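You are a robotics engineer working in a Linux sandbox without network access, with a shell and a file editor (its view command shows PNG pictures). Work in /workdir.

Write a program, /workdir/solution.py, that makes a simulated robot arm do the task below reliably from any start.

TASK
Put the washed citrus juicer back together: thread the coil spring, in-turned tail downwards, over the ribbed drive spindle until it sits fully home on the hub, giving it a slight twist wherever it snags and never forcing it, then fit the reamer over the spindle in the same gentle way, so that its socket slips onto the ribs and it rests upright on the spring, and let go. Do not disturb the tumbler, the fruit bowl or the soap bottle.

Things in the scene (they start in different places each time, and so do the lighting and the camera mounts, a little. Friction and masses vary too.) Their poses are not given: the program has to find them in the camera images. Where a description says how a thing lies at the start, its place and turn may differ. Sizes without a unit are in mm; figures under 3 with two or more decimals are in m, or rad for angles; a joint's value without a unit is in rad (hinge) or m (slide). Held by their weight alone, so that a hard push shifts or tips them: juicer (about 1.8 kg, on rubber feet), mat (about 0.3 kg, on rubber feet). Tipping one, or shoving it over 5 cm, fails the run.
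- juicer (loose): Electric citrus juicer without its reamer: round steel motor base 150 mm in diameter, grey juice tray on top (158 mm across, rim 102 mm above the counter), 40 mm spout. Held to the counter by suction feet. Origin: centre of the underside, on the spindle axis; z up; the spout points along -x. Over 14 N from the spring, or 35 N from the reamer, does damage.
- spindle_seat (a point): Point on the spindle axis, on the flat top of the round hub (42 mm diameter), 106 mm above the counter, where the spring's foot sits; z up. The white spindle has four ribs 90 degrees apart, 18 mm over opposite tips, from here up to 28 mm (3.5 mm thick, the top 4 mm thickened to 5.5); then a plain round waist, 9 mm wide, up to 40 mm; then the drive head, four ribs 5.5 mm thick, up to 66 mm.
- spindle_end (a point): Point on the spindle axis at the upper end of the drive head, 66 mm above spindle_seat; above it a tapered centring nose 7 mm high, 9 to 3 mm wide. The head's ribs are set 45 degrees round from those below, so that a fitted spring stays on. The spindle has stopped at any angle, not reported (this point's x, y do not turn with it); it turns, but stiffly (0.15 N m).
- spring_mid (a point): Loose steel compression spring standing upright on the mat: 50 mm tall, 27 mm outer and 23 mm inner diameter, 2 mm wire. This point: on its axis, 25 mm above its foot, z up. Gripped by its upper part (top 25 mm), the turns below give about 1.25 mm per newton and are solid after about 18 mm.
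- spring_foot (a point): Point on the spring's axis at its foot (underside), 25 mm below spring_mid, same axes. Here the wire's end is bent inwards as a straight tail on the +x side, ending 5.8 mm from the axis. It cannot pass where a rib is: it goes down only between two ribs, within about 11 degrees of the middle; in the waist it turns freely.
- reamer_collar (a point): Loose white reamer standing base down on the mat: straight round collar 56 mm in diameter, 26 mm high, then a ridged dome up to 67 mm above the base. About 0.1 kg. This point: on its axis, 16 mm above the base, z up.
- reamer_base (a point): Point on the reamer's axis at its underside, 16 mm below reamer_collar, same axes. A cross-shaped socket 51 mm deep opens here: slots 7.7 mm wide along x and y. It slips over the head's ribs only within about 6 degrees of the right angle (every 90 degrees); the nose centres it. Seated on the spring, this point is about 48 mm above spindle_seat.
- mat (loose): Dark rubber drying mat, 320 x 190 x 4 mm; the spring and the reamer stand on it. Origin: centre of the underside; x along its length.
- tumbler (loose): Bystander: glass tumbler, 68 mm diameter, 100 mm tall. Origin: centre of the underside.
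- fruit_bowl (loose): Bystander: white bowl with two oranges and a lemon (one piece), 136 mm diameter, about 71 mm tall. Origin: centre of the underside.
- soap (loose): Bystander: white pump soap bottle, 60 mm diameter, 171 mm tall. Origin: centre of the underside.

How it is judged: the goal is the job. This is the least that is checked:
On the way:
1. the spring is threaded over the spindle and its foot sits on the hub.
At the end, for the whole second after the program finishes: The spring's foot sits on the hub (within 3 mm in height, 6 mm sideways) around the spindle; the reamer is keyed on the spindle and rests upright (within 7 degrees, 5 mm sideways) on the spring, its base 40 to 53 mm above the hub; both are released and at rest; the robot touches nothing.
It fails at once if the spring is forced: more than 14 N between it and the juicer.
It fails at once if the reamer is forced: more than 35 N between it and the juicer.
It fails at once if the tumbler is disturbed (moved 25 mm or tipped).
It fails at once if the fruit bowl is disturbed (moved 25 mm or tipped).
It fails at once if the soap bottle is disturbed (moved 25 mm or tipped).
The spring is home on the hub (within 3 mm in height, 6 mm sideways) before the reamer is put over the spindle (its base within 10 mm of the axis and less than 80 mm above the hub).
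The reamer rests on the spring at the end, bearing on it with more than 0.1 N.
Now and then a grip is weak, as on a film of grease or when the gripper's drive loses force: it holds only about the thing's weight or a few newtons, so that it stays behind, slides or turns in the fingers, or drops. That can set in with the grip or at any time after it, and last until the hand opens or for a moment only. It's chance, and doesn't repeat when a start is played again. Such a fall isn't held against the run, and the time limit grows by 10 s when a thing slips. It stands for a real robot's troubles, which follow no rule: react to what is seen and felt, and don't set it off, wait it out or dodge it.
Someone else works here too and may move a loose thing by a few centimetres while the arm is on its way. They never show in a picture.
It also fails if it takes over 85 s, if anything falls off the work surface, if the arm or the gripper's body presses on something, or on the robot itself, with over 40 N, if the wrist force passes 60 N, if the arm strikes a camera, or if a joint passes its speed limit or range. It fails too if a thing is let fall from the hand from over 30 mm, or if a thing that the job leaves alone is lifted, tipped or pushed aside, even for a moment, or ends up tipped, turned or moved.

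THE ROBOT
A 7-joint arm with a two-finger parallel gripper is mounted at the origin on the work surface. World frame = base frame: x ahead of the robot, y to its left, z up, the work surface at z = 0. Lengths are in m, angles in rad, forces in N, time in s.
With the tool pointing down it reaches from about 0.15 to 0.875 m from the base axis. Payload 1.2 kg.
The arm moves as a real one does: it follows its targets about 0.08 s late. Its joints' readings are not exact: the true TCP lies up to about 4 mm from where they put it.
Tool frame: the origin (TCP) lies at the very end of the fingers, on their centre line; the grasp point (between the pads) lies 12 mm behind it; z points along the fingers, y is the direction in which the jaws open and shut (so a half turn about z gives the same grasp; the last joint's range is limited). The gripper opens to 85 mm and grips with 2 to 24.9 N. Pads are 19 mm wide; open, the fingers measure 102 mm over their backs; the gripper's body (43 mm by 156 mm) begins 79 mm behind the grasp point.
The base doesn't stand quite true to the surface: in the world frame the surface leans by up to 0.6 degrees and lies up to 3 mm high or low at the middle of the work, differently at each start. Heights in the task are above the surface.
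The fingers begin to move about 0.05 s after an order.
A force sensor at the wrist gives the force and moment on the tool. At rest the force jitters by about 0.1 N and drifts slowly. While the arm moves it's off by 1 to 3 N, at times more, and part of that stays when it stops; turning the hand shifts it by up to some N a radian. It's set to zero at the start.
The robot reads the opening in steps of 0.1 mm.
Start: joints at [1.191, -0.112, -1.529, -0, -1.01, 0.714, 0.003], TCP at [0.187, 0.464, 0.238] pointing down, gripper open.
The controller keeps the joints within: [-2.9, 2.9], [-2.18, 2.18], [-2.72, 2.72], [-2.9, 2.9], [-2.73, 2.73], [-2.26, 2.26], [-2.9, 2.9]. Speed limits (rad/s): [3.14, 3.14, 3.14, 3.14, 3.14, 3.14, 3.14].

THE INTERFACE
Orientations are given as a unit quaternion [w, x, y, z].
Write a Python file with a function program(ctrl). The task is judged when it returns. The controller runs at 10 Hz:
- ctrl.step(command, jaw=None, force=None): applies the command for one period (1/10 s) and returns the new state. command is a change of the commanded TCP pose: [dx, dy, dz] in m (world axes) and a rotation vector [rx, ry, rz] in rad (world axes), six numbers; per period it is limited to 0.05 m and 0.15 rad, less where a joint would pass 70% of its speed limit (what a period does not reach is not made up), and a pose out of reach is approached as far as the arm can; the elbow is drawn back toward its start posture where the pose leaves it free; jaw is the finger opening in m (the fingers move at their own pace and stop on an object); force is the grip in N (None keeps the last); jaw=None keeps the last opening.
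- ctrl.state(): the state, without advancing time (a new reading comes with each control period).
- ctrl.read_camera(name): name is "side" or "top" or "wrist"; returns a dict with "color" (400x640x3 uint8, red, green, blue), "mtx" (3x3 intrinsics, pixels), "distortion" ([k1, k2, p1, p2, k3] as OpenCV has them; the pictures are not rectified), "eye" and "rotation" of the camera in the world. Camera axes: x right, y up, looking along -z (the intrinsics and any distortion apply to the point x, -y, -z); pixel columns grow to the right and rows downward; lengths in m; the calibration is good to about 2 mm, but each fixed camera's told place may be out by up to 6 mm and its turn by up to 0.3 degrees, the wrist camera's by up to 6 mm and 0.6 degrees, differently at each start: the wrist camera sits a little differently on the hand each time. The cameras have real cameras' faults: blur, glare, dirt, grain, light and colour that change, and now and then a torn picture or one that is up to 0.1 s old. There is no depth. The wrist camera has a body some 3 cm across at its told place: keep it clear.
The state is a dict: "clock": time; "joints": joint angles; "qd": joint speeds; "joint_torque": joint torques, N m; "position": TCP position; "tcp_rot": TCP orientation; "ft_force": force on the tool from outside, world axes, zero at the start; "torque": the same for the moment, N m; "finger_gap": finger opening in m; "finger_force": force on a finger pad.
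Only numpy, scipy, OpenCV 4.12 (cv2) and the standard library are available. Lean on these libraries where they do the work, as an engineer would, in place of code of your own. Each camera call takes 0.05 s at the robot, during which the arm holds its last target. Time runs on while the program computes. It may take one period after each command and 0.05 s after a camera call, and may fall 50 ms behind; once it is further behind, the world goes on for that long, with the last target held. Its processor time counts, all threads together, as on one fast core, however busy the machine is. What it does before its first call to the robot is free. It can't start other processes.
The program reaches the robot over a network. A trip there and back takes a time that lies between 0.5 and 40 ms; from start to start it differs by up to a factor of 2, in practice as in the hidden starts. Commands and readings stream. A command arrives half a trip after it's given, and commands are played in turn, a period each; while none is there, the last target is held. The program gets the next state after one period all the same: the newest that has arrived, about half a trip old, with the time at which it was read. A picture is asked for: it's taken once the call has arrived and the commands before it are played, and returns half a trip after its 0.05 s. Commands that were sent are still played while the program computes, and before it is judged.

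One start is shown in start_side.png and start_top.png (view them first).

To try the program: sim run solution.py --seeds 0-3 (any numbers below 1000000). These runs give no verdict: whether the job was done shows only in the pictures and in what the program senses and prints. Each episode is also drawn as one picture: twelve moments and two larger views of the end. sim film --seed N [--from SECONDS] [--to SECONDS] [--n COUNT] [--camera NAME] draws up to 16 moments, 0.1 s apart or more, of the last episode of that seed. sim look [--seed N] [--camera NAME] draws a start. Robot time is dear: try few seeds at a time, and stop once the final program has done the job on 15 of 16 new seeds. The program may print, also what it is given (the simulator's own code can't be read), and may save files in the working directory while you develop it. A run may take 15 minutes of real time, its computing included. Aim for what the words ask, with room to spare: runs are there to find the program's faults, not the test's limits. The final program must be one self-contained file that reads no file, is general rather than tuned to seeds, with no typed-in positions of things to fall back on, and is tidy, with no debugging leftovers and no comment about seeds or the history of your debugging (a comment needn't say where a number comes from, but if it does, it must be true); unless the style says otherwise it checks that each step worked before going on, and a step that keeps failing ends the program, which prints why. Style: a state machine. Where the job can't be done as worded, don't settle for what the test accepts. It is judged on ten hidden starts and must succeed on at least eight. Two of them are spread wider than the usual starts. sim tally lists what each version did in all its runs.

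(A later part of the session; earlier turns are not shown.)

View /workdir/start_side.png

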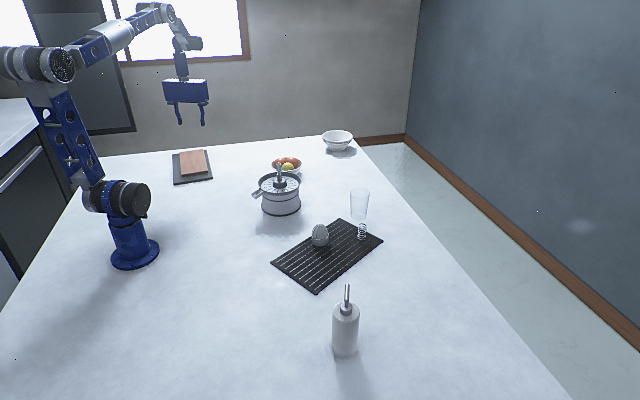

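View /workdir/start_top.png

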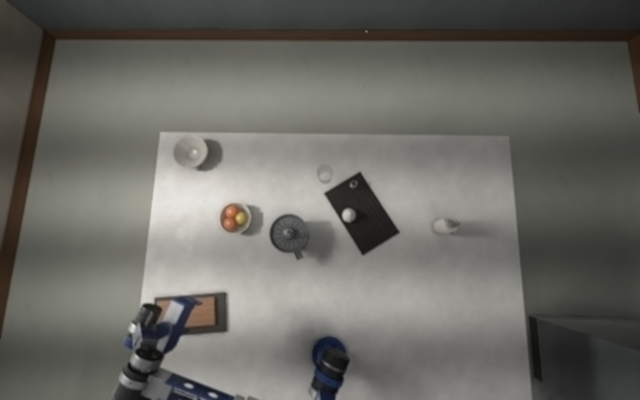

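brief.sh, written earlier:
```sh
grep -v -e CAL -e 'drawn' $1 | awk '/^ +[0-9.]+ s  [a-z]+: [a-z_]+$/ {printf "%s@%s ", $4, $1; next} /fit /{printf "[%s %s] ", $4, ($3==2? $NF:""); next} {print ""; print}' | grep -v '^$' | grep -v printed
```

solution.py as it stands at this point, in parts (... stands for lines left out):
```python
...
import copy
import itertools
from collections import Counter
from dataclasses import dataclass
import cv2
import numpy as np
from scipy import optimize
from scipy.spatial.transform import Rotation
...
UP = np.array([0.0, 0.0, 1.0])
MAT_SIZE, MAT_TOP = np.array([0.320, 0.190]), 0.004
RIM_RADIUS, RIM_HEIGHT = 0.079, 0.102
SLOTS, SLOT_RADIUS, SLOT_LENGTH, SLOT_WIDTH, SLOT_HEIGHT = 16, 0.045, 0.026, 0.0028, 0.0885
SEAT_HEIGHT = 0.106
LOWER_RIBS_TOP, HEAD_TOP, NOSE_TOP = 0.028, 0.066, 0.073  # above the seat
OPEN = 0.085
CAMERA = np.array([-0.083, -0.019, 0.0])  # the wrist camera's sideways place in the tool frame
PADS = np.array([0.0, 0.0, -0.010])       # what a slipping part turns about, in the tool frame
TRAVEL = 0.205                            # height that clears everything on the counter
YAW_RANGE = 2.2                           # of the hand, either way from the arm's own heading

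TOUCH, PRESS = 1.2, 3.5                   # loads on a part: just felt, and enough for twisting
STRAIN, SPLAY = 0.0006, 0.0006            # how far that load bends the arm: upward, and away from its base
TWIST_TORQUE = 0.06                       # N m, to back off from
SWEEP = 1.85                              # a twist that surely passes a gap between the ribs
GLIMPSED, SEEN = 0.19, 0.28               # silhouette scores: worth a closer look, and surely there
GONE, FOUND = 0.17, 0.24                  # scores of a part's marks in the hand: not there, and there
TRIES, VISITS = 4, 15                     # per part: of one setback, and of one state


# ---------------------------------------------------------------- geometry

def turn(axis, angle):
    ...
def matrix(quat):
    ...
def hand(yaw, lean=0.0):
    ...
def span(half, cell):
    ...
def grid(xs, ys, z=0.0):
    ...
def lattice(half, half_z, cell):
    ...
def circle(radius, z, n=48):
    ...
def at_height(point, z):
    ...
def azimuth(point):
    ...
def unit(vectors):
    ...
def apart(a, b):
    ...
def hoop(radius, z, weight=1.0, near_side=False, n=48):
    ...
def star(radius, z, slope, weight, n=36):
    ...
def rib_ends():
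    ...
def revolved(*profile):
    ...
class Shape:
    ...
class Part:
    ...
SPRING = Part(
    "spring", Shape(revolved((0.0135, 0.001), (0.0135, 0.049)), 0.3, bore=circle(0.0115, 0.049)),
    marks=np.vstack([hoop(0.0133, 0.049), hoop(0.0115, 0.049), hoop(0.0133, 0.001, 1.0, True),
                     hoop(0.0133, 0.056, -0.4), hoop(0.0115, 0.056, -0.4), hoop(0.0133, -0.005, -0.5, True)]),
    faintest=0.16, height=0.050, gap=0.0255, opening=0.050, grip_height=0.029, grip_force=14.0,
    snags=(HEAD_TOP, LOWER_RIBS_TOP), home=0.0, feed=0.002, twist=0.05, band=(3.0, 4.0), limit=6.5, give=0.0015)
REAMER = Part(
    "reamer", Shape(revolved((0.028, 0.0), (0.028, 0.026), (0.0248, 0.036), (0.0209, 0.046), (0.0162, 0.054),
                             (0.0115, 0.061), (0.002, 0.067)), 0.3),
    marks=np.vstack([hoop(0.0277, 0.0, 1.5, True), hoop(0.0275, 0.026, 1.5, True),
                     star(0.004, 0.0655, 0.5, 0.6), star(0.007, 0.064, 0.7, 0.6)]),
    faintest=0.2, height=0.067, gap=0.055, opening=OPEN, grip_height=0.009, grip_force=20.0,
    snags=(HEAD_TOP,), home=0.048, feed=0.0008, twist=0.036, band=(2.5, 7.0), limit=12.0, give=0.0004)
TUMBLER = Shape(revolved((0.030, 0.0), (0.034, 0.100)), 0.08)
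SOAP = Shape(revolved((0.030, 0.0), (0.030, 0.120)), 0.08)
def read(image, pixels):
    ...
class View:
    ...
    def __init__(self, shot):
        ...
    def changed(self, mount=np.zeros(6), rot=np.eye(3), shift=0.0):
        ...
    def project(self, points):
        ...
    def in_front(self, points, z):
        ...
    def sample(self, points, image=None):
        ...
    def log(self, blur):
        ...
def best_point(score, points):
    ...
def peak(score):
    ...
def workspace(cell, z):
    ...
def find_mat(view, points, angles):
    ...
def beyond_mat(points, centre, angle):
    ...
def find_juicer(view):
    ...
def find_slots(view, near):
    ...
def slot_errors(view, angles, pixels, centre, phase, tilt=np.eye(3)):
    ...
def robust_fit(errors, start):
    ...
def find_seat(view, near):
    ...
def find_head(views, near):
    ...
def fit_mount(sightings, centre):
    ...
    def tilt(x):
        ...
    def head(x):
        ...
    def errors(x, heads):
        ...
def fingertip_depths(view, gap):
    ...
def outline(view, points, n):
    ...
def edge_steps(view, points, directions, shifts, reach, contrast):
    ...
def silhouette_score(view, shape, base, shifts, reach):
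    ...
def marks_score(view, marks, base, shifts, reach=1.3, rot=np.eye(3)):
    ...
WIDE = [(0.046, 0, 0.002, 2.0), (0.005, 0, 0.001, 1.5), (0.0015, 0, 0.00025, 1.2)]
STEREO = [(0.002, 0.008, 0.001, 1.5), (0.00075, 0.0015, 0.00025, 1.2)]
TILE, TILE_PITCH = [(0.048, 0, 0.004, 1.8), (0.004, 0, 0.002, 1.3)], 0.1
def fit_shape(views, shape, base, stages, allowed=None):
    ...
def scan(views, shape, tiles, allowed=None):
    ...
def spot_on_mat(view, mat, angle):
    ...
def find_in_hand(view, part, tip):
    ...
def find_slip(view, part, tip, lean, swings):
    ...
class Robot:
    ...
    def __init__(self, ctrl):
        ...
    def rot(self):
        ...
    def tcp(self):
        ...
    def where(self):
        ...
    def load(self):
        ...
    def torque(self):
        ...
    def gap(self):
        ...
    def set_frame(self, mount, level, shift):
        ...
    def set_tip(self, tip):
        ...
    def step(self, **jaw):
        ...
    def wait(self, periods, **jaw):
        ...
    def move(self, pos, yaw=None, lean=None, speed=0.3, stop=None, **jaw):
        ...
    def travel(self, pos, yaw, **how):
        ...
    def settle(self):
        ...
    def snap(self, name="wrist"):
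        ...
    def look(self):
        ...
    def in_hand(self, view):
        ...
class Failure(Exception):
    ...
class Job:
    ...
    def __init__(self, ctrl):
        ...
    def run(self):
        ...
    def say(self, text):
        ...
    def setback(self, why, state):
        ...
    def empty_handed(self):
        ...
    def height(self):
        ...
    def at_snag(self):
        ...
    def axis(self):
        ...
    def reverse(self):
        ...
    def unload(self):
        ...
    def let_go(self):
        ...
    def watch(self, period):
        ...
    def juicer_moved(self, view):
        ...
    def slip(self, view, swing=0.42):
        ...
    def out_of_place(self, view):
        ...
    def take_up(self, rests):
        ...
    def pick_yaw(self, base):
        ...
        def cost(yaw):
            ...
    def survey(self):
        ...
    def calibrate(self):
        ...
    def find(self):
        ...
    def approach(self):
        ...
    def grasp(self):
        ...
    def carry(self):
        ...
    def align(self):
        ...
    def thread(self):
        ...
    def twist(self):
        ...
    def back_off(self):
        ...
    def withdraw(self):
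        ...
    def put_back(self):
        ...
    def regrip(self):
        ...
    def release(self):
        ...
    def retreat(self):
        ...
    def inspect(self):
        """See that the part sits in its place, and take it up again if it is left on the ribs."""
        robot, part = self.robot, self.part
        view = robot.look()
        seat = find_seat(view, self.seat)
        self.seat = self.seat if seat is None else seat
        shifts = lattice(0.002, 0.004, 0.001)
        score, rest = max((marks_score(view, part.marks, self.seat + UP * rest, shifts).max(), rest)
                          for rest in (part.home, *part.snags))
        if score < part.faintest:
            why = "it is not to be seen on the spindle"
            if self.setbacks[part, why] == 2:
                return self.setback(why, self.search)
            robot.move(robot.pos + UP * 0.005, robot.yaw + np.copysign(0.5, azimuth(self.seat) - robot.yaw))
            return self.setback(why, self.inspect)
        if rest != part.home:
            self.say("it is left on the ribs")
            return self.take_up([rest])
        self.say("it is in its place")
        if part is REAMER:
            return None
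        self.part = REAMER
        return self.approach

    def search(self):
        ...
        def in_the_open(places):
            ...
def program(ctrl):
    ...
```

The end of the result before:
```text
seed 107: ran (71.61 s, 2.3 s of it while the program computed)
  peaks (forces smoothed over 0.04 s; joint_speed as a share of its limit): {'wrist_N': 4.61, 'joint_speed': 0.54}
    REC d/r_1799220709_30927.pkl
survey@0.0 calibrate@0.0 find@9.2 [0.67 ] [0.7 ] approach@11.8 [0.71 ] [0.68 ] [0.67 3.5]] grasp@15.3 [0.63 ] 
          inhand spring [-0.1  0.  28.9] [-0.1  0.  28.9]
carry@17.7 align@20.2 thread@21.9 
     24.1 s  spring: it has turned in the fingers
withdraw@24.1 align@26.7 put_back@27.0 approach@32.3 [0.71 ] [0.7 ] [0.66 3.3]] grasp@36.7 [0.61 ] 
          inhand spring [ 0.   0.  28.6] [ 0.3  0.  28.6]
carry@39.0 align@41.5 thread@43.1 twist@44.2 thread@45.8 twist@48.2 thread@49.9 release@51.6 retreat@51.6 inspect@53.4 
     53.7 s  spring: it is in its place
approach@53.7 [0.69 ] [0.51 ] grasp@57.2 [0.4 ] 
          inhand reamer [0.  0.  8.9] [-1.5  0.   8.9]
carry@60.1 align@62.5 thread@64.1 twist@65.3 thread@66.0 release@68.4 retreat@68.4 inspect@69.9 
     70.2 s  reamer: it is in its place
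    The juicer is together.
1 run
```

```bash
cd /workdir && sed -i 's/shifts = lattice(0.002, 0.004, 0.001)/shifts = lattice(0.002, 0.004, 0.0005)/' solution.py && cat > fS.py <<'E'
_ms = marks_score
def marks_score(view, marks, base, shifts, *a, **k):
    r = _ms(view, marks, base, shifts, *a, **k)
    if NOW['text'] == 'inspect': print('      inspect score %.2f at %.0f' % (r.max(), 1000 * (base[2] + shifts[r.argmax()][2] - 0.106)))
    return r
E
cat solution.py rec.py fS.py > dev.py; sim run dev.py --seeds 115-118 > out.txt; bash brief.sh out.txt | grep -v inhand
```

```text
seed 115: ran (58.73 s, 2.28 s of it while the program computed)
  peaks (forces smoothed over 0.04 s; joint_speed as a share of its limit): {'wrist_N': 5.47, 'joint_speed': 0.45}
    REC d/r_1799220902_2529.pkl
survey@0.0 calibrate@0.0 find@11.0 [0.56 ] [0.67 ] approach@14.0 [0.76 ] [0.65 ] [0.7 6.8]] grasp@18.1 [0.59 ] 
carry@20.3 align@23.9 thread@25.1 twist@26.1 thread@27.6 twist@29.9 thread@31.4 release@33.1 retreat@33.1 inspect@34.8 
          inspect score 0.21 at 1
          inspect score 0.07 at 62
          inspect score 0.15 at 32
     35.1 s  spring: it is in its place
approach@35.1 [0.67 ] [0.58 ] grasp@40.9 [0.44 ] 
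carry@43.8 align@47.9 thread@49.2 twist@50.3 thread@53.4 release@55.8 retreat@55.8 inspect@57.1 
          inspect score 0.44 at 49
          inspect score 0.25 at 62
     57.4 s  reamer: it is in its place
    The juicer is together.
seed 116: ran (54.53 s, 2.46 s of it while the program computed)
  peaks (forces smoothed over 0.04 s; joint_speed as a share of its limit): {'wrist_N': 5.47, 'joint_speed': 0.55}
    REC d/r_1799220902_2525.pkl
survey@0.0 calibrate@0.0 find@9.1 [0.73 ] [0.71 ] approach@11.5 [0.77 ] [0.72 ] [0.67 4.2]] grasp@15.5 [0.68 ] 
carry@17.8 align@20.3 thread@21.8 twist@22.8 thread@23.8 twist@25.9 thread@28.0 release@29.7 retreat@29.7 inspect@31.6 
          inspect score 0.27 at 4
          inspect score 0.02 at 62
          inspect score 0.08 at 31
     31.9 s  spring: it is in its place
approach@31.9 [0.71 ] [0.61 ] grasp@36.9 [0.48 ] 
carry@39.8 align@42.6 thread@44.0 twist@45.1 thread@49.1 release@51.6 retreat@51.6 inspect@52.9 
          inspect score 0.40 at 47
          inspect score 0.27 at 63
     53.2 s  reamer: it is in its place
    The juicer is together.
seed 117: ran (55.18 s, 2.48 s of it while the program computed)
  peaks (forces smoothed over 0.04 s; joint_speed as a share of its limit): {'wrist_N': 4.7, 'joint_speed': 0.42}; upsets: ['juicer was moved 29 mm at 4.2 s']
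    REC d/r_1799220903_2526.pkl
survey@0.0 calibrate@0.0 find@9.1 [0.64 ] [0.7 ] approach@12.8 [0.76 ] [0.56 ] [0.66 -2.000e-01]] grasp@16.4 [0.65 ] 
carry@18.8 align@23.2 thread@24.4 twist@27.6 thread@28.6 release@30.5 retreat@30.5 inspect@32.3 
          inspect score 0.22 at 3
          inspect score 0.07 at 63
          inspect score 0.16 at 31
     32.6 s  spring: it is in its place
approach@32.6 [0.66 ] [0.63 ] grasp@39.0 [0.51 ] 
carry@42.0 align@46.2 thread@47.5 twist@48.7 thread@49.7 release@52.2 retreat@52.2 inspect@53.4 
          inspect score 0.42 at 51
          inspect score 0.27 at 62
     53.7 s  reamer: it is in its place
    The juicer is together.
seed 118: ran (61.54 s, 2.6 s of it while the program computed)
  peaks (forces smoothed over 0.04 s; joint_speed as a share of its limit): {'wrist_N': 6.24, 'joint_speed': 0.49}; upsets: ['juicer was moved 15 mm at 8.1 s']
    REC d/r_1799220902_2528.pkl
survey@0.0 calibrate@0.0 
     11.3 s  spring: the views of the tray disagree
calibrate@11.3 find@16.1 [0.51 ] [0.55 ] approach@19.5 [0.75 ] [0.48 ] [0.59 6.2]] grasp@23.4 [0.28 ] 
carry@25.5 align@29.7 thread@31.4 release@36.2 retreat@36.2 inspect@38.0 
          inspect score 0.21 at 4
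          inspect score 0.01 at 62
          inspect score 0.17 at 31
     38.2 s  spring: it is in its place
approach@38.2 [0.69 ] [0.53 ] grasp@43.4 [0.44 ] 
carry@46.2 align@50.0 thread@51.7 twist@52.8 thread@56.1 release@58.5 retreat@58.5 inspect@59.8 
          inspect score 0.33 at 48
          inspect score 0.21 at 62
     60.1 s  reamer: it is in its place
    The juicer is together.
4 run
```

```bash
cd /workdir && python3 - <<'E'
s=open('solution.py').read()
def rep(a,b):
    global s
    assert s.count(a)==1,a
    s=s.replace(a,b)
rep("if score < part.faintest:","if score < (part.faintest if rest == part.home else FOUND):")
rep("# scores of a part's marks in the hand: not there, and there","# scores of a part's marks in plain view: not there, and there")
open('solution.py','w').write(s)
E
awk 'length>120' solution.py; grep -n -i -e seed -e debug -e todo solution.py; sed -n '/^class Job/,/def pick_yaw/p;/def back_off/,/def search/p' solution.py; md5sum solution.py
cat > fin.sh <<'E'
awk '/^ +[0-9.]+ s  [a-z]+: [a-z_]+$/ {printf "%s ", $4; next} /drawn|printed/{next} {print ""; print}' $1 | grep -v '^$'
E
sim run solution.py --seeds 200-203 > v1.txt; bash fin.sh v1.txt
```

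```text
class Job:
    """The state machine. Each state is a method that returns the next one."""

    def __init__(self, ctrl):
        self.robot = Robot(ctrl)
        self.part = SPRING
        self.seat = self.mat = self.mat_angle = None
        self.rise = 0.0       # how much higher than expected the counter lies round the mat
        self.places = {}      # where each part stands before it is picked
        self.bystanders = []  # places of those tall enough to be in the hand's way
        self.lost_at = None   # where the hand was when a part went missing
        self.ruled_out = []   # places that the search for it passes over
        self.direction = 1.0  # of twisting
        self.swept = 0.0      # how far the part has been twisted that way at this snag
        self.keyed = False    # whether twisting has met a rib's flank at this snag
        self.zero = 0.0       # the force reading with the held part hanging free
        self.slid = False     # whether the part has slid in this grip
        self.setbacks, self.visits = Counter(), Counter()

    def run(self):
        state = self.survey
        while state:
            self.say(state.__name__)
            self.visits[self.part, state] += 1
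            if self.visits[self.part, state] > VISITS:
                raise Failure(f"{self.part.name}: no headway, '{state.__name__}' keeps coming round")
            state = state()

    def say(self, text):
        print(f"{self.robot.state['clock']:5.1f} s  {self.part.name}: {text}")

    def setback(self, why, state):
        """Go on with `state`, unless the same thing has gone wrong too often."""
        self.setbacks[self.part, why] += 1
        if self.setbacks[self.part, why] >= TRIES:
            raise Failure(f"{self.part.name}: {why}, {TRIES} times")
        self.say(why)
        return state

    def empty_handed(self):
        return abs(self.robot.gap - self.part.gap) > 0.004

    def height(self):
        """Of the held part above the seat."""
        return self.robot.where[2] - self.seat[2]

    def at_snag(self):
        return any(-0.008 < self.height() - top < 0.007 for top in self.part.snags)

    def axis(self):
        """Where to aim a part: a little short of the spindle's axis, since a load bends the arm outward."""
        return self.seat - SPLAY * unit(at_height(self.seat, 0.0))

    def reverse(self):
        self.direction, self.swept = -self.direction, 0.0

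    def unload(self):
        """Rise a little, until the held part only just bears on what is under it."""
        robot = self.robot
        for _ in range(5):
            if robot.load - self.zero < TOUCH + 1.0:
                break
            robot.pos = robot.pos + UP * 0.0012
            robot.step()

    def let_go(self):
        self.robot.wait(4, jaw=self.part.opening)
        self.robot.set_tip(np.zeros(3))
        self.slid = False

    def watch(self, period):
        """Checks while the part is on the spindle. Returns the state that deals with a trouble, if any."""
        robot, part = self.robot, self.part
        if self.empty_handed():
            return self.setback("it slid out of the fingers", self.regrip)
        if robot.load - self.zero > part.limit:
            return self.setback("it jams", self.back_off)
        if self.slid and self.height() < HEAD_TOP - 0.012:
            return self.regrip
        if period % 4:
            return None
        view = robot.snap()
        if self.juicer_moved(view) is not None and (seat := self.juicer_moved(robot.snap())) is not None:
            self.seat = seat
            return self.setback("the juicer has moved", self.back_off)
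        slip = self.slip(view, swing=0.0) and self.slip(robot.snap(), swing=0.0)
        if not slip:
            unhidden = self.height() > 0.020  # lower down, the spindle's head hides the spring's rim
            if unhidden and self.out_of_place(view) and self.out_of_place(robot.snap()):
                self.slid = True
                return self.setback("it has turned in the fingers", self.withdraw)
            return None
        self.say("it slides in the fingers")
        robot.set_tip(slip[0])
        self.slid = True
        if robot.tip[2] < part.grip_height - 0.018:
            return self.setback("it has slid too far", self.regrip)
        return self.twist if self.at_snag() and self.height() > HEAD_TOP - 0.012 else None

    def juicer_moved(self, view):
        """The seat's new place if the view shows it elsewhere, else None."""
        seat = find_seat(view, self.seat)
        return seat if seat is not None and apart(seat, self.seat) > 0.006 else None

    def slip(self, view, swing=0.42):
        robot = self.robot
        return find_slip(robot.in_hand(view), self.part, robot.tip, robot.lean, span(swing, 0.035))

    def out_of_place(self, view):
        """Whether the view fails to show the held part where it should be."""
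        robot, slides = self.robot, np.outer(span(0.003, 0.0005), UP)
        rot = turn("y", robot.lean) @ hand(0.0)
        return marks_score(robot.in_hand(view), self.part.marks, robot.tip, slides, rot=rot).max() < GONE

    def take_up(self, rests):
        """Grip the part that lies on the spindle at one of these heights. Returns the next state."""
        robot, part = self.robot, self.part
        robot.set_tip(UP * part.grip_height)
        for rest in rests:
            robot.move(self.seat + UP * (rest + 0.002), lean=0.0, speed=0.1)
            robot.wait(1)
            robot.wait(4, jaw=0.0, force=part.grip_force)
            if not self.empty_handed():
                robot.move(robot.pos + UP * 0.004)
                robot.wait(3)
                self.zero, self.swept, self.keyed, self.slid = robot.load, 0.0, False, False
                return self.thread
            robot.wait(3, jaw=part.gap + 0.008)
        return self.setback("it is not between the fingers", self.retreat)

    def pick_yaw(self, base):
    def back_off(self):
        """Take the load off, and leave the spindle altogether if the part is not caught on it yet."""
        robot = self.robot
        if self.height() > HEAD_TOP - 0.020:
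            return self.withdraw
        robot.move(at_height(self.seat, robot.where[2] + 0.004))
        robot.wait(3)
        seat = find_seat(robot.snap(), self.seat)
        if seat is not None:
            self.seat = seat
            robot.move(at_height(seat, robot.pos[2]))
            robot.wait(2)
        return self.thread

    def withdraw(self):
        """Lift the part off the spindle, gently in case it is caught under the head."""
        robot = self.robot
        free = at_height(robot.pos, max(robot.pos[2], self.seat[2] + HEAD_TOP))
        if not robot.move(free, speed=0.02, stop=lambda: robot.load - self.zero < -0.6 * self.part.limit):
            return self.setback("it does not come off", self.regrip)
        robot.move(at_height(robot.pos, TRAVEL - 0.01), speed=0.1)
        robot.move(at_height(self.seat, TRAVEL - 0.01), azimuth(self.seat) - 1.2 * self.direction)
        return self.align

    def put_back(self):
        """Stand the part on the mat again, to pick it up afresh."""
        robot, base = self.robot, self.places[self.part]
        if not robot.travel(at_height(base, TRAVEL), self.pick_yaw(base), stop=self.empty_handed):
            return self.setback("it fell", self.search)
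        robot.move(base + UP * 0.012, speed=0.2)
        robot.settle()
        zero = robot.load
        robot.move(base - UP * 0.006, speed=0.02, stop=lambda: robot.load - zero > 2 * TOUCH)
        self.let_go()
        return self.approach

    def regrip(self):
        """Let the part rest on the spindle between loose fingers, and grip it afresh where it lies."""
        robot, part = self.robot, self.part
        if self.height() > HEAD_TOP - 0.010 and not self.empty_handed():
            return self.put_back  # on top of the head it would topple
        rests = [top for top in part.snags[1:] if top < self.height() + 0.012] + [part.home]
        self.unload()
        robot.wait(3, jaw=part.gap + 0.008)
        return self.take_up(rests)

    def release(self):
        """The part feels home: see that it has not slipped in the fingers instead."""
        return self.watch(0) or self.retreat

    def retreat(self):
        """Unload the part, let go, and rise clear."""
        robot, part = self.robot, self.part
        self.unload()
        self.let_go()
        clear = max(TRAVEL, self.seat[2] + part.home + part.height + 0.015)
        robot.move(at_height(self.seat, clear), lean=0.0, speed=0.15)
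        return self.inspect

    def inspect(self):
        """See that the part sits in its place, and take it up again if it is left on the ribs."""
        robot, part = self.robot, self.part
        view = robot.look()
        seat = find_seat(view, self.seat)
        self.seat = self.seat if seat is None else seat
        shifts = lattice(0.002, 0.004, 0.0005)
        score, rest = max((marks_score(view, part.marks, self.seat + UP * rest, shifts).max(), rest)
                          for rest in (part.home, *part.snags))
        if score < (part.faintest if rest == part.home else FOUND):
            why = "it is not to be seen on the spindle"
            if self.setbacks[part, why] == 2:
                return self.setback(why, self.search)
            robot.move(robot.pos + UP * 0.005, robot.yaw + np.copysign(0.5, azimuth(self.seat) - robot.yaw))
            return self.setback(why, self.inspect)
        if rest != part.home:
            self.say("it is left on the ribs")
            return self.take_up([rest])
        self.say("it is in its place")
        if part is REAMER:
            return None
        self.part = REAMER
        return self.approach

    def search(self):
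4532d0854a189e1d67c8fe0ef8de57f4  solution.py
seed 200: ran (50.22 s, 2.72 s of it while the program computed)
  peaks (forces smoothed over 0.04 s; joint_speed as a share of its limit): {'wrist_N': 4.67, 'joint_speed': 0.57}
survey calibrate find approach grasp carry align thread twist thread twist thread release retreat inspect 
     31.5 s  spring: it is in its place
approach grasp carry align thread twist thread release retreat inspect 
     48.9 s  reamer: it is in its place
    The juicer is together.
seed 201: ran (55.38 s, 2.32 s of it while the program computed)
  peaks (forces smoothed over 0.04 s; joint_speed as a share of its limit): {'wrist_N': 5.12, 'joint_speed': 0.45}
survey calibrate find approach grasp carry align thread twist thread twist thread release retreat inspect 
     32.7 s  spring: it is in its place
approach grasp carry align thread twist thread release retreat inspect 
     54.0 s  reamer: it is in its place
    The juicer is together.
seed 202: ran (50.13 s, 2.22 s of it while the program computed)
  peaks (forces smoothed over 0.04 s; joint_speed as a share of its limit): {'wrist_N': 4.16, 'joint_speed': 0.49}
survey calibrate find approach grasp carry align thread twist thread release retreat inspect 
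     32.1 s  spring: it is not to be seen on the spindle
inspect 
     32.4 s  spring: it is in its place
approach grasp carry align thread release retreat inspect 
     48.8 s  reamer: it is in its place
    The juicer is together.
seed 203: ran (56.45 s, 3.32 s of it while the program computed)
  peaks (forces smoothed over 0.04 s; joint_speed as a share of its limit): {'wrist_N': 3.41, 'joint_speed': 0.45}; upsets: ['juicer was moved 23 mm at 24.5 s']
survey calibrate find approach grasp carry align thread 
     24.9 s  spring: the juicer has moved
back_off withdraw align thread twist thread release retreat inspect 
     36.6 s  spring: it is in its place
approach grasp carry align thread twist thread release retreat inspect 
     55.1 s  reamer: it is in its place
    The juicer is together.
4 run
```

```bash
cd /workdir && sim run solution.py --seeds 204-207 > v2.txt; bash fin.sh v2.txt; grep -h drawn v1.txt v2.txt
```

```text
seed 204: ran (47.61 s, 2.21 s of it while the program computed)
  peaks (forces smoothed over 0.04 s; joint_speed as a share of its limit): {'wrist_N': 4.38, 'joint_speed': 0.49}
survey calibrate find approach grasp carry align thread twist thread release retreat inspect 
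     29.8 s  spring: it is in its place
approach grasp carry align thread release retreat inspect 
     46.2 s  reamer: it is in its place
    The juicer is together.
seed 205: ran (55.78 s, 2.25 s of it while the program computed)
  peaks (forces smoothed over 0.04 s; joint_speed as a share of its limit): {'wrist_N': 4.85, 'joint_speed': 0.41}; upsets: ['juicer was moved 21 mm at 6.5 s']
survey calibrate 
      9.3 s  spring: the views of the tray disagree
calibrate find approach grasp carry align thread release retreat inspect 
     33.2 s  spring: it is in its place
approach grasp carry align thread twist thread release retreat inspect 
     54.4 s  reamer: it is in its place
    The juicer is together.
seed 206: ran (59.09 s, 1.97 s of it while the program computed)
  peaks (forces smoothed over 0.04 s; joint_speed as a share of its limit): {'wrist_N': 3.68, 'joint_speed': 0.5}; upsets: ['juicer was moved 22 mm at 25.8 s']
survey calibrate find approach grasp carry align thread 
     26.3 s  spring: the juicer has moved
back_off withdraw align thread twist thread release retreat inspect 
     37.2 s  spring: it is in its place
approach grasp carry align thread twist thread release retreat inspect 
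     57.7 s  reamer: it is in its place
    The juicer is together.
seed 207: ran (54.63 s, 2.37 s of it while the program computed)
  peaks (forces smoothed over 0.04 s; joint_speed as a share of its limit): {'wrist_N': 5.95, 'joint_speed': 0.45}; upsets: ['juicer was moved 16 mm at 3.9 s']
survey calibrate find approach grasp carry align thread twist thread twist thread release retreat inspect 
     32.9 s  spring: it is in its place
approach grasp carry align thread twist thread release retreat inspect 
     53.3 s  reamer: it is in its place
    The juicer is together.
4 run
seed 200 drawn, picture: /workdir/pics/film_75_200.png
seed 201 drawn, picture: /workdir/pics/film_75_201.png
seed 202 drawn, picture: /workdir/pics/film_75_202.png
seed 203 drawn, picture: /workdir/pics/film_75_203.png
seed 204 drawn, picture: /workdir/pics/film_79_204.png
seed 205 drawn, picture: /workdir/pics/film_79_205.png
seed 206 drawn, picture: /workdir/pics/film_79_206.png
seed 207 drawn, picture: /workdir/pics/film_79_207.png
```

View /workdir/pics/film_75_203.png

```bash
cd /workdir && sim run solution.py --seeds 208-211 > v3.txt; bash fin.sh v3.txt; sim run solution.py --seeds 212-215 > v4.txt; bash fin.sh v4.txt
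```

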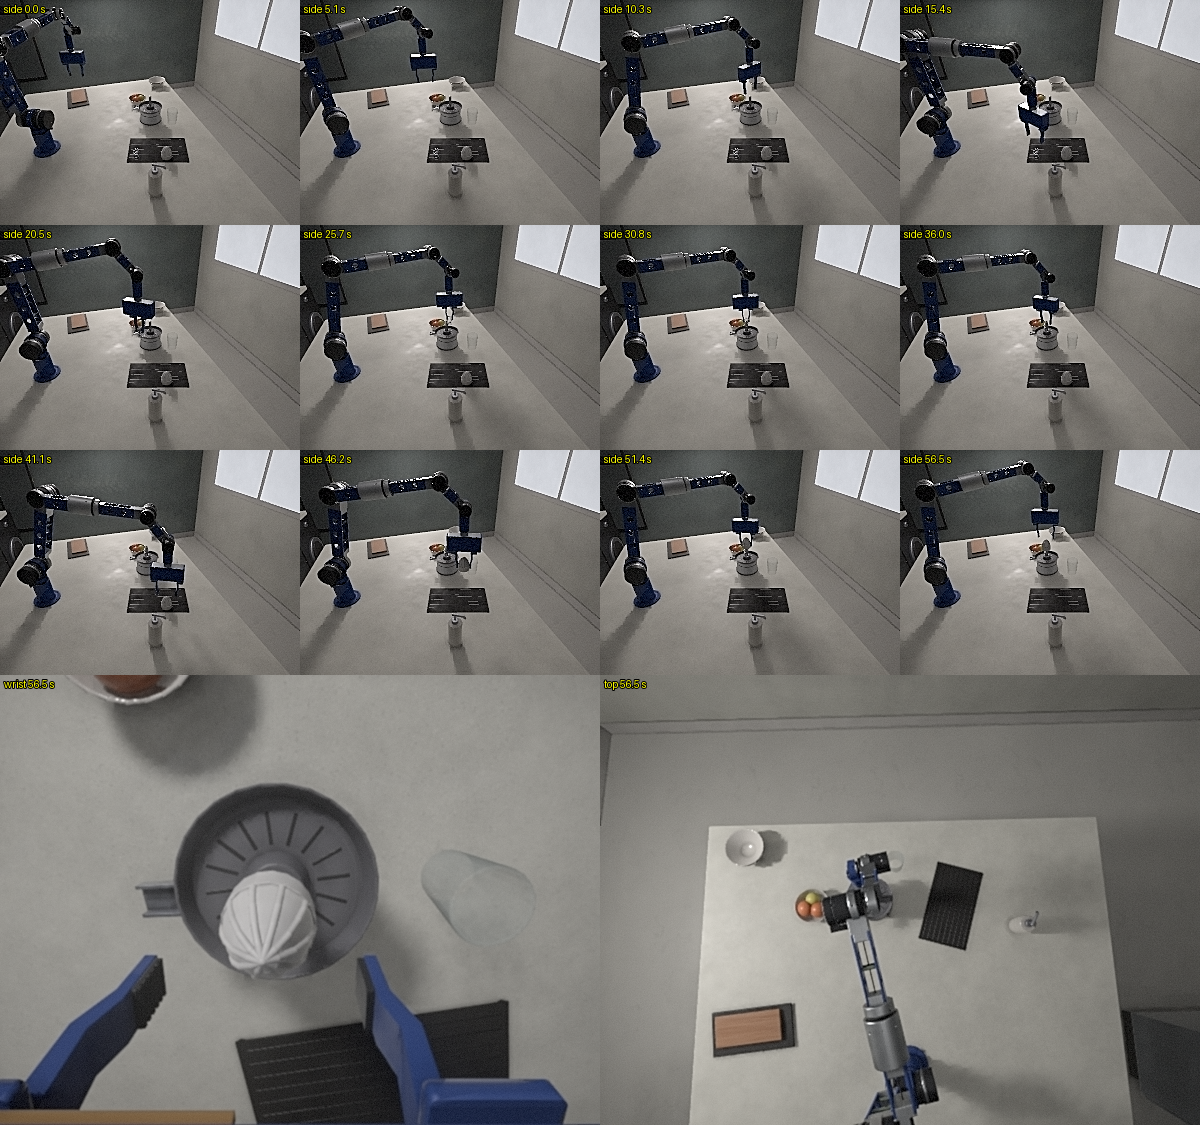

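```text
seed 208: ran (48.91 s, 2.42 s of it while the program computed)
  peaks (forces smoothed over 0.04 s; joint_speed as a share of its limit): {'wrist_N': 4.05, 'joint_speed': 0.53}
survey calibrate find approach grasp carry align thread twist thread release retreat inspect 
     30.2 s  spring: it is in its place
approach grasp carry align thread release retreat inspect 
     47.5 s  reamer: it is in its place
    The juicer is together.
seed 209: ran (60.92 s, 2.68 s of it while the program computed)
  peaks (forces smoothed over 0.04 s; joint_speed as a share of its limit): {'wrist_N': 4.61, 'joint_speed': 0.47}
survey calibrate find approach grasp carry align thread twist thread release retreat inspect 
     32.6 s  spring: it is in its place
approach grasp 
     41.0 s  reamer: the grip is weak
approach grasp carry align thread twist thread release retreat inspect 
     59.5 s  reamer: it is in its place
    The juicer is together.
seed 210: ran (59.93 s, 3.05 s of it while the program computed)
  peaks (forces smoothed over 0.04 s; joint_speed as a share of its limit): {'wrist_N': 5.38, 'joint_speed': 0.41}; upsets: ['juicer was moved 23 mm at 8.5 s']
survey calibrate 
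     11.2 s  spring: the views of the tray disagree
calibrate find approach grasp carry align thread twist thread release retreat inspect 
     37.6 s  spring: it is in its place
approach grasp carry align thread twist thread release retreat inspect 
     58.6 s  reamer: it is in its place
    The juicer is together.
seed 211: ran (57.39 s, 2.2 s of it while the program computed)
  peaks (forces smoothed over 0.04 s; joint_speed as a share of its limit): {'wrist_N': 5.72, 'joint_speed': 0.49}; upsets: ['juicer was moved 22 mm at 7.6 s']
survey calibrate 
      8.8 s  spring: the views of the tray disagree
calibrate find approach grasp carry align thread twist thread release retreat inspect 
     34.3 s  spring: it is in its place
approach grasp carry align thread twist thread release retreat inspect 
     56.0 s  reamer: it is in its place
    The juicer is together.
4 run
seed 212: ran (52.28 s, 2.81 s of it while the program computed)
  peaks (forces smoothed over 0.04 s; joint_speed as a share of its limit): {'wrist_N': 3.87, 'joint_speed': 0.48}
survey calibrate find approach grasp carry align thread twist thread release retreat inspect 
     31.6 s  spring: it is in its place
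approach grasp carry align thread twist thread release retreat inspect 
     50.9 s  reamer: it is in its place
    The juicer is together.
seed 213: ran (55.04 s, 2.21 s of it while the program computed)
  peaks (forces smoothed over 0.04 s; joint_speed as a share of its limit): {'wrist_N': 6.95, 'joint_speed': 0.52}
survey calibrate find approach grasp carry align thread twist thread release retreat inspect 
     30.5 s  spring: it is in its place
approach grasp carry align thread twist thread release retreat inspect 
     53.7 s  reamer: it is in its place
    The juicer is together.
seed 214: ran (56.7 s, 2.83 s of it while the program computed)
  peaks (forces smoothed over 0.04 s; joint_speed as a share of its limit): {'wrist_N': 3.9, 'joint_speed': 0.48}; upsets: ['juicer was moved 24 mm at 5.7 s']
survey calibrate 
      9.1 s  spring: the views of the tray disagree
calibrate find approach grasp carry align thread twist thread release retreat inspect 
     35.5 s  spring: it is in its place
approach grasp carry align thread twist thread release retreat inspect 
     55.3 s  reamer: it is in its place
    The juicer is together.
seed 215: ran (56.78 s, 2.42 s of it while the program computed)
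  peaks (forces smoothed over 0.04 s; joint_speed as a share of its limit): {'wrist_N': 6.05, 'joint_speed': 0.45}; upsets: ['juicer was moved 25 mm at 4.2 s']
survey calibrate find approach grasp carry align thread twist thread twist thread release retreat inspect 
     32.4 s  spring: it is in its place
approach grasp carry align thread twist thread release retreat inspect 
     55.4 s  reamer: it is in its place
    The juicer is together.
4 run
```

```bash
cd /workdir && python3 - <<'E'
import cv2,glob,numpy as np
a=[];b=[]
for s in range(200,216):
    im=cv2.imread(sorted(glob.glob('pics/film_*_%d.png'%s))[-1])
    w=im[760:1010,130:410].copy(); cv2.putText(w,str(s),(5,20),0,0.7,(0,255,255),2)
    a.append(np.hstack([w,cv2.resize(im[60:225,90:230],(212,250)),cv2.resize(im[510:675,990:1130],(212,250))]))
a+=[np.zeros_like(a[0])]*2
cv2.imwrite('s0.png',np.vstack([np.hstack(a[i:i+3]) for i in range(0,18,3)]))
E
md5sum solution.py; sim tally | tail -15
```

View /workdir/s0.png

```text
4532d0854a189e1d67c8fe0ef8de57f4  solution.py
versions 1-21: 45 runs
version 22, dev.py: 3 runs, on seeds 101-103; peak wrist force 8 N, highest fall 0 mm, largest shift of a thing to be left alone 0 mm
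version 23, dev.py: 3 runs, on seeds 104-106; peak wrist force 7 N, highest fall 0 mm, largest shift of a thing to be left alone 0 mm
version 24, dev0.py: 1 runs, on seeds 101; peak wrist force 7 N, highest fall 0 mm, largest shift of a thing to be left alone 0 mm
version 25, dev0.py: 2 runs, on seeds 101,103; peak wrist force 9 N, highest fall 0 mm, largest shift of a thing to be left alone 0 mm
version 26, dev.py: 4 runs, on seeds 107-110; peak wrist force 6 N, highest fall 0 mm, largest shift of a thing to be left alone 0 mm
version 27, dev0.py: 1 runs, on seeds 109; peak wrist force 4 N, highest fall 0 mm, largest shift of a thing to be left alone 0 mm
version 28, dev.py: 1 runs, on seeds 107; peak wrist force 14 N, highest fall 42 mm, largest shift of a thing to be left alone 0 mm
version 29, dev.py: 4 runs, on seeds 111-114; peak wrist force 4 N, highest fall 0 mm, largest shift of a thing to be left alone 0 mm
version 30, dev.py: 2 runs, on seeds 107,111; peak wrist force 5 N, highest fall 32 mm, largest shift of a thing to be left alone 0 mm
version 31, dev.py: 1 runs, on seeds 107; peak wrist force 5 N, highest fall 5 mm, largest shift of a thing to be left alone 0 mm
version 32, dev.py: 4 runs, on seeds 115-118; peak wrist force 6 N, highest fall 0 mm, largest shift of a thing to be left alone 0 mm
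version 33, solution.py as it stands: 16 runs, on seeds 200-215; peak wrist force 7 N, highest fall 1 mm, largest shift of a thing to be left alone 0 mm
```

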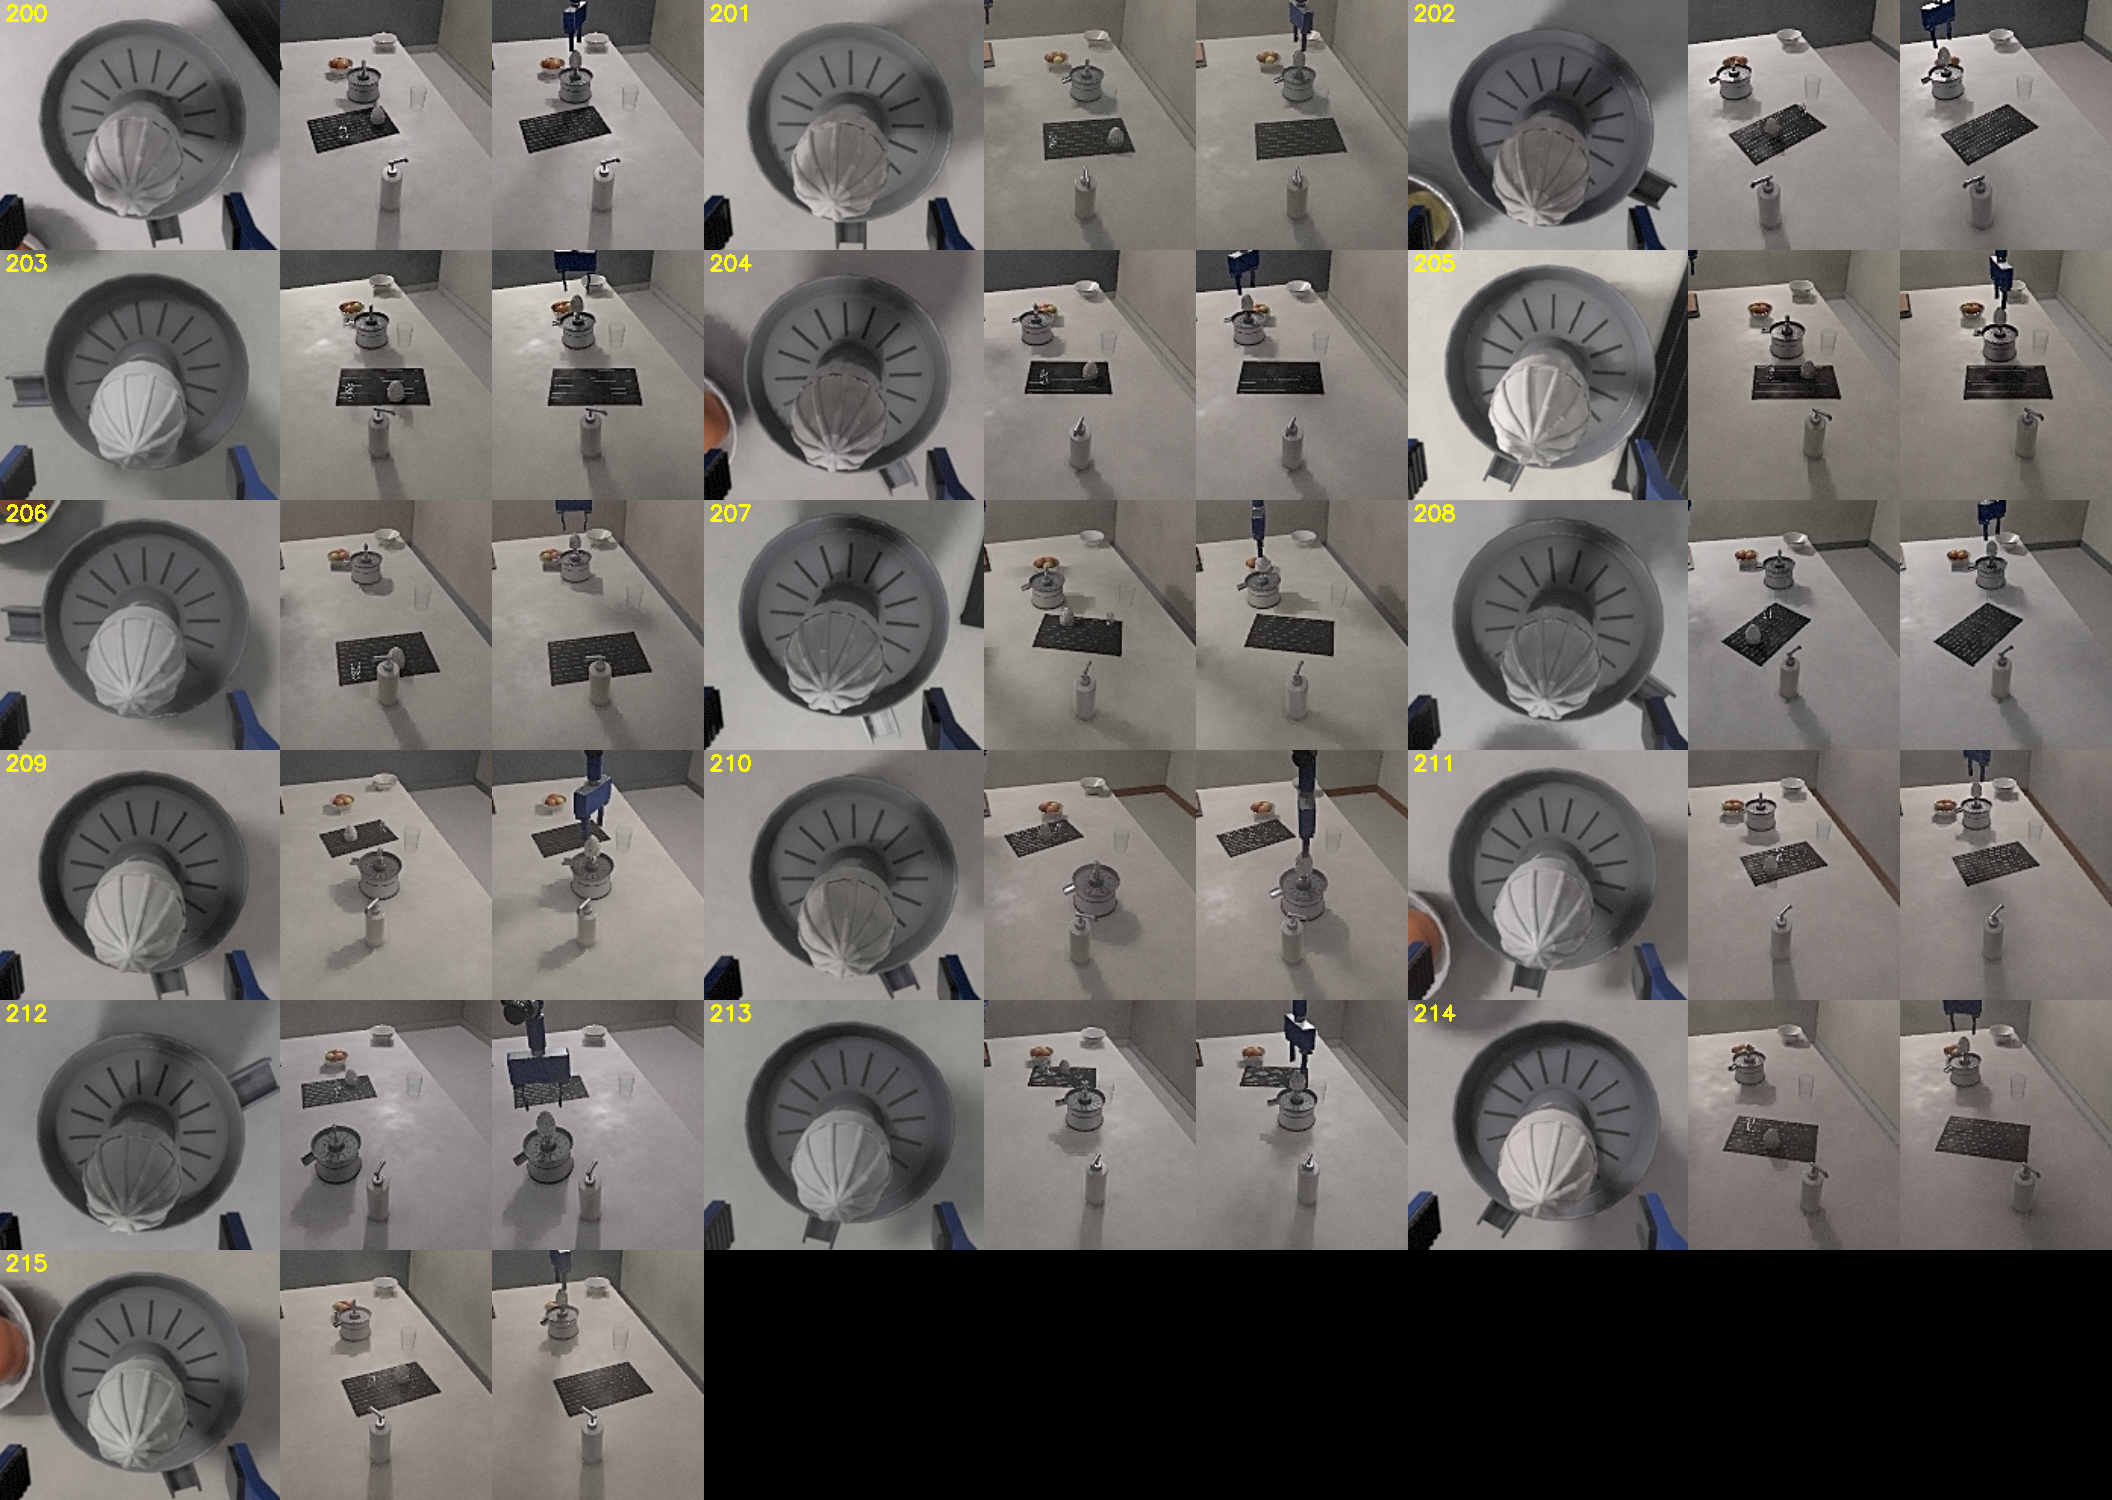

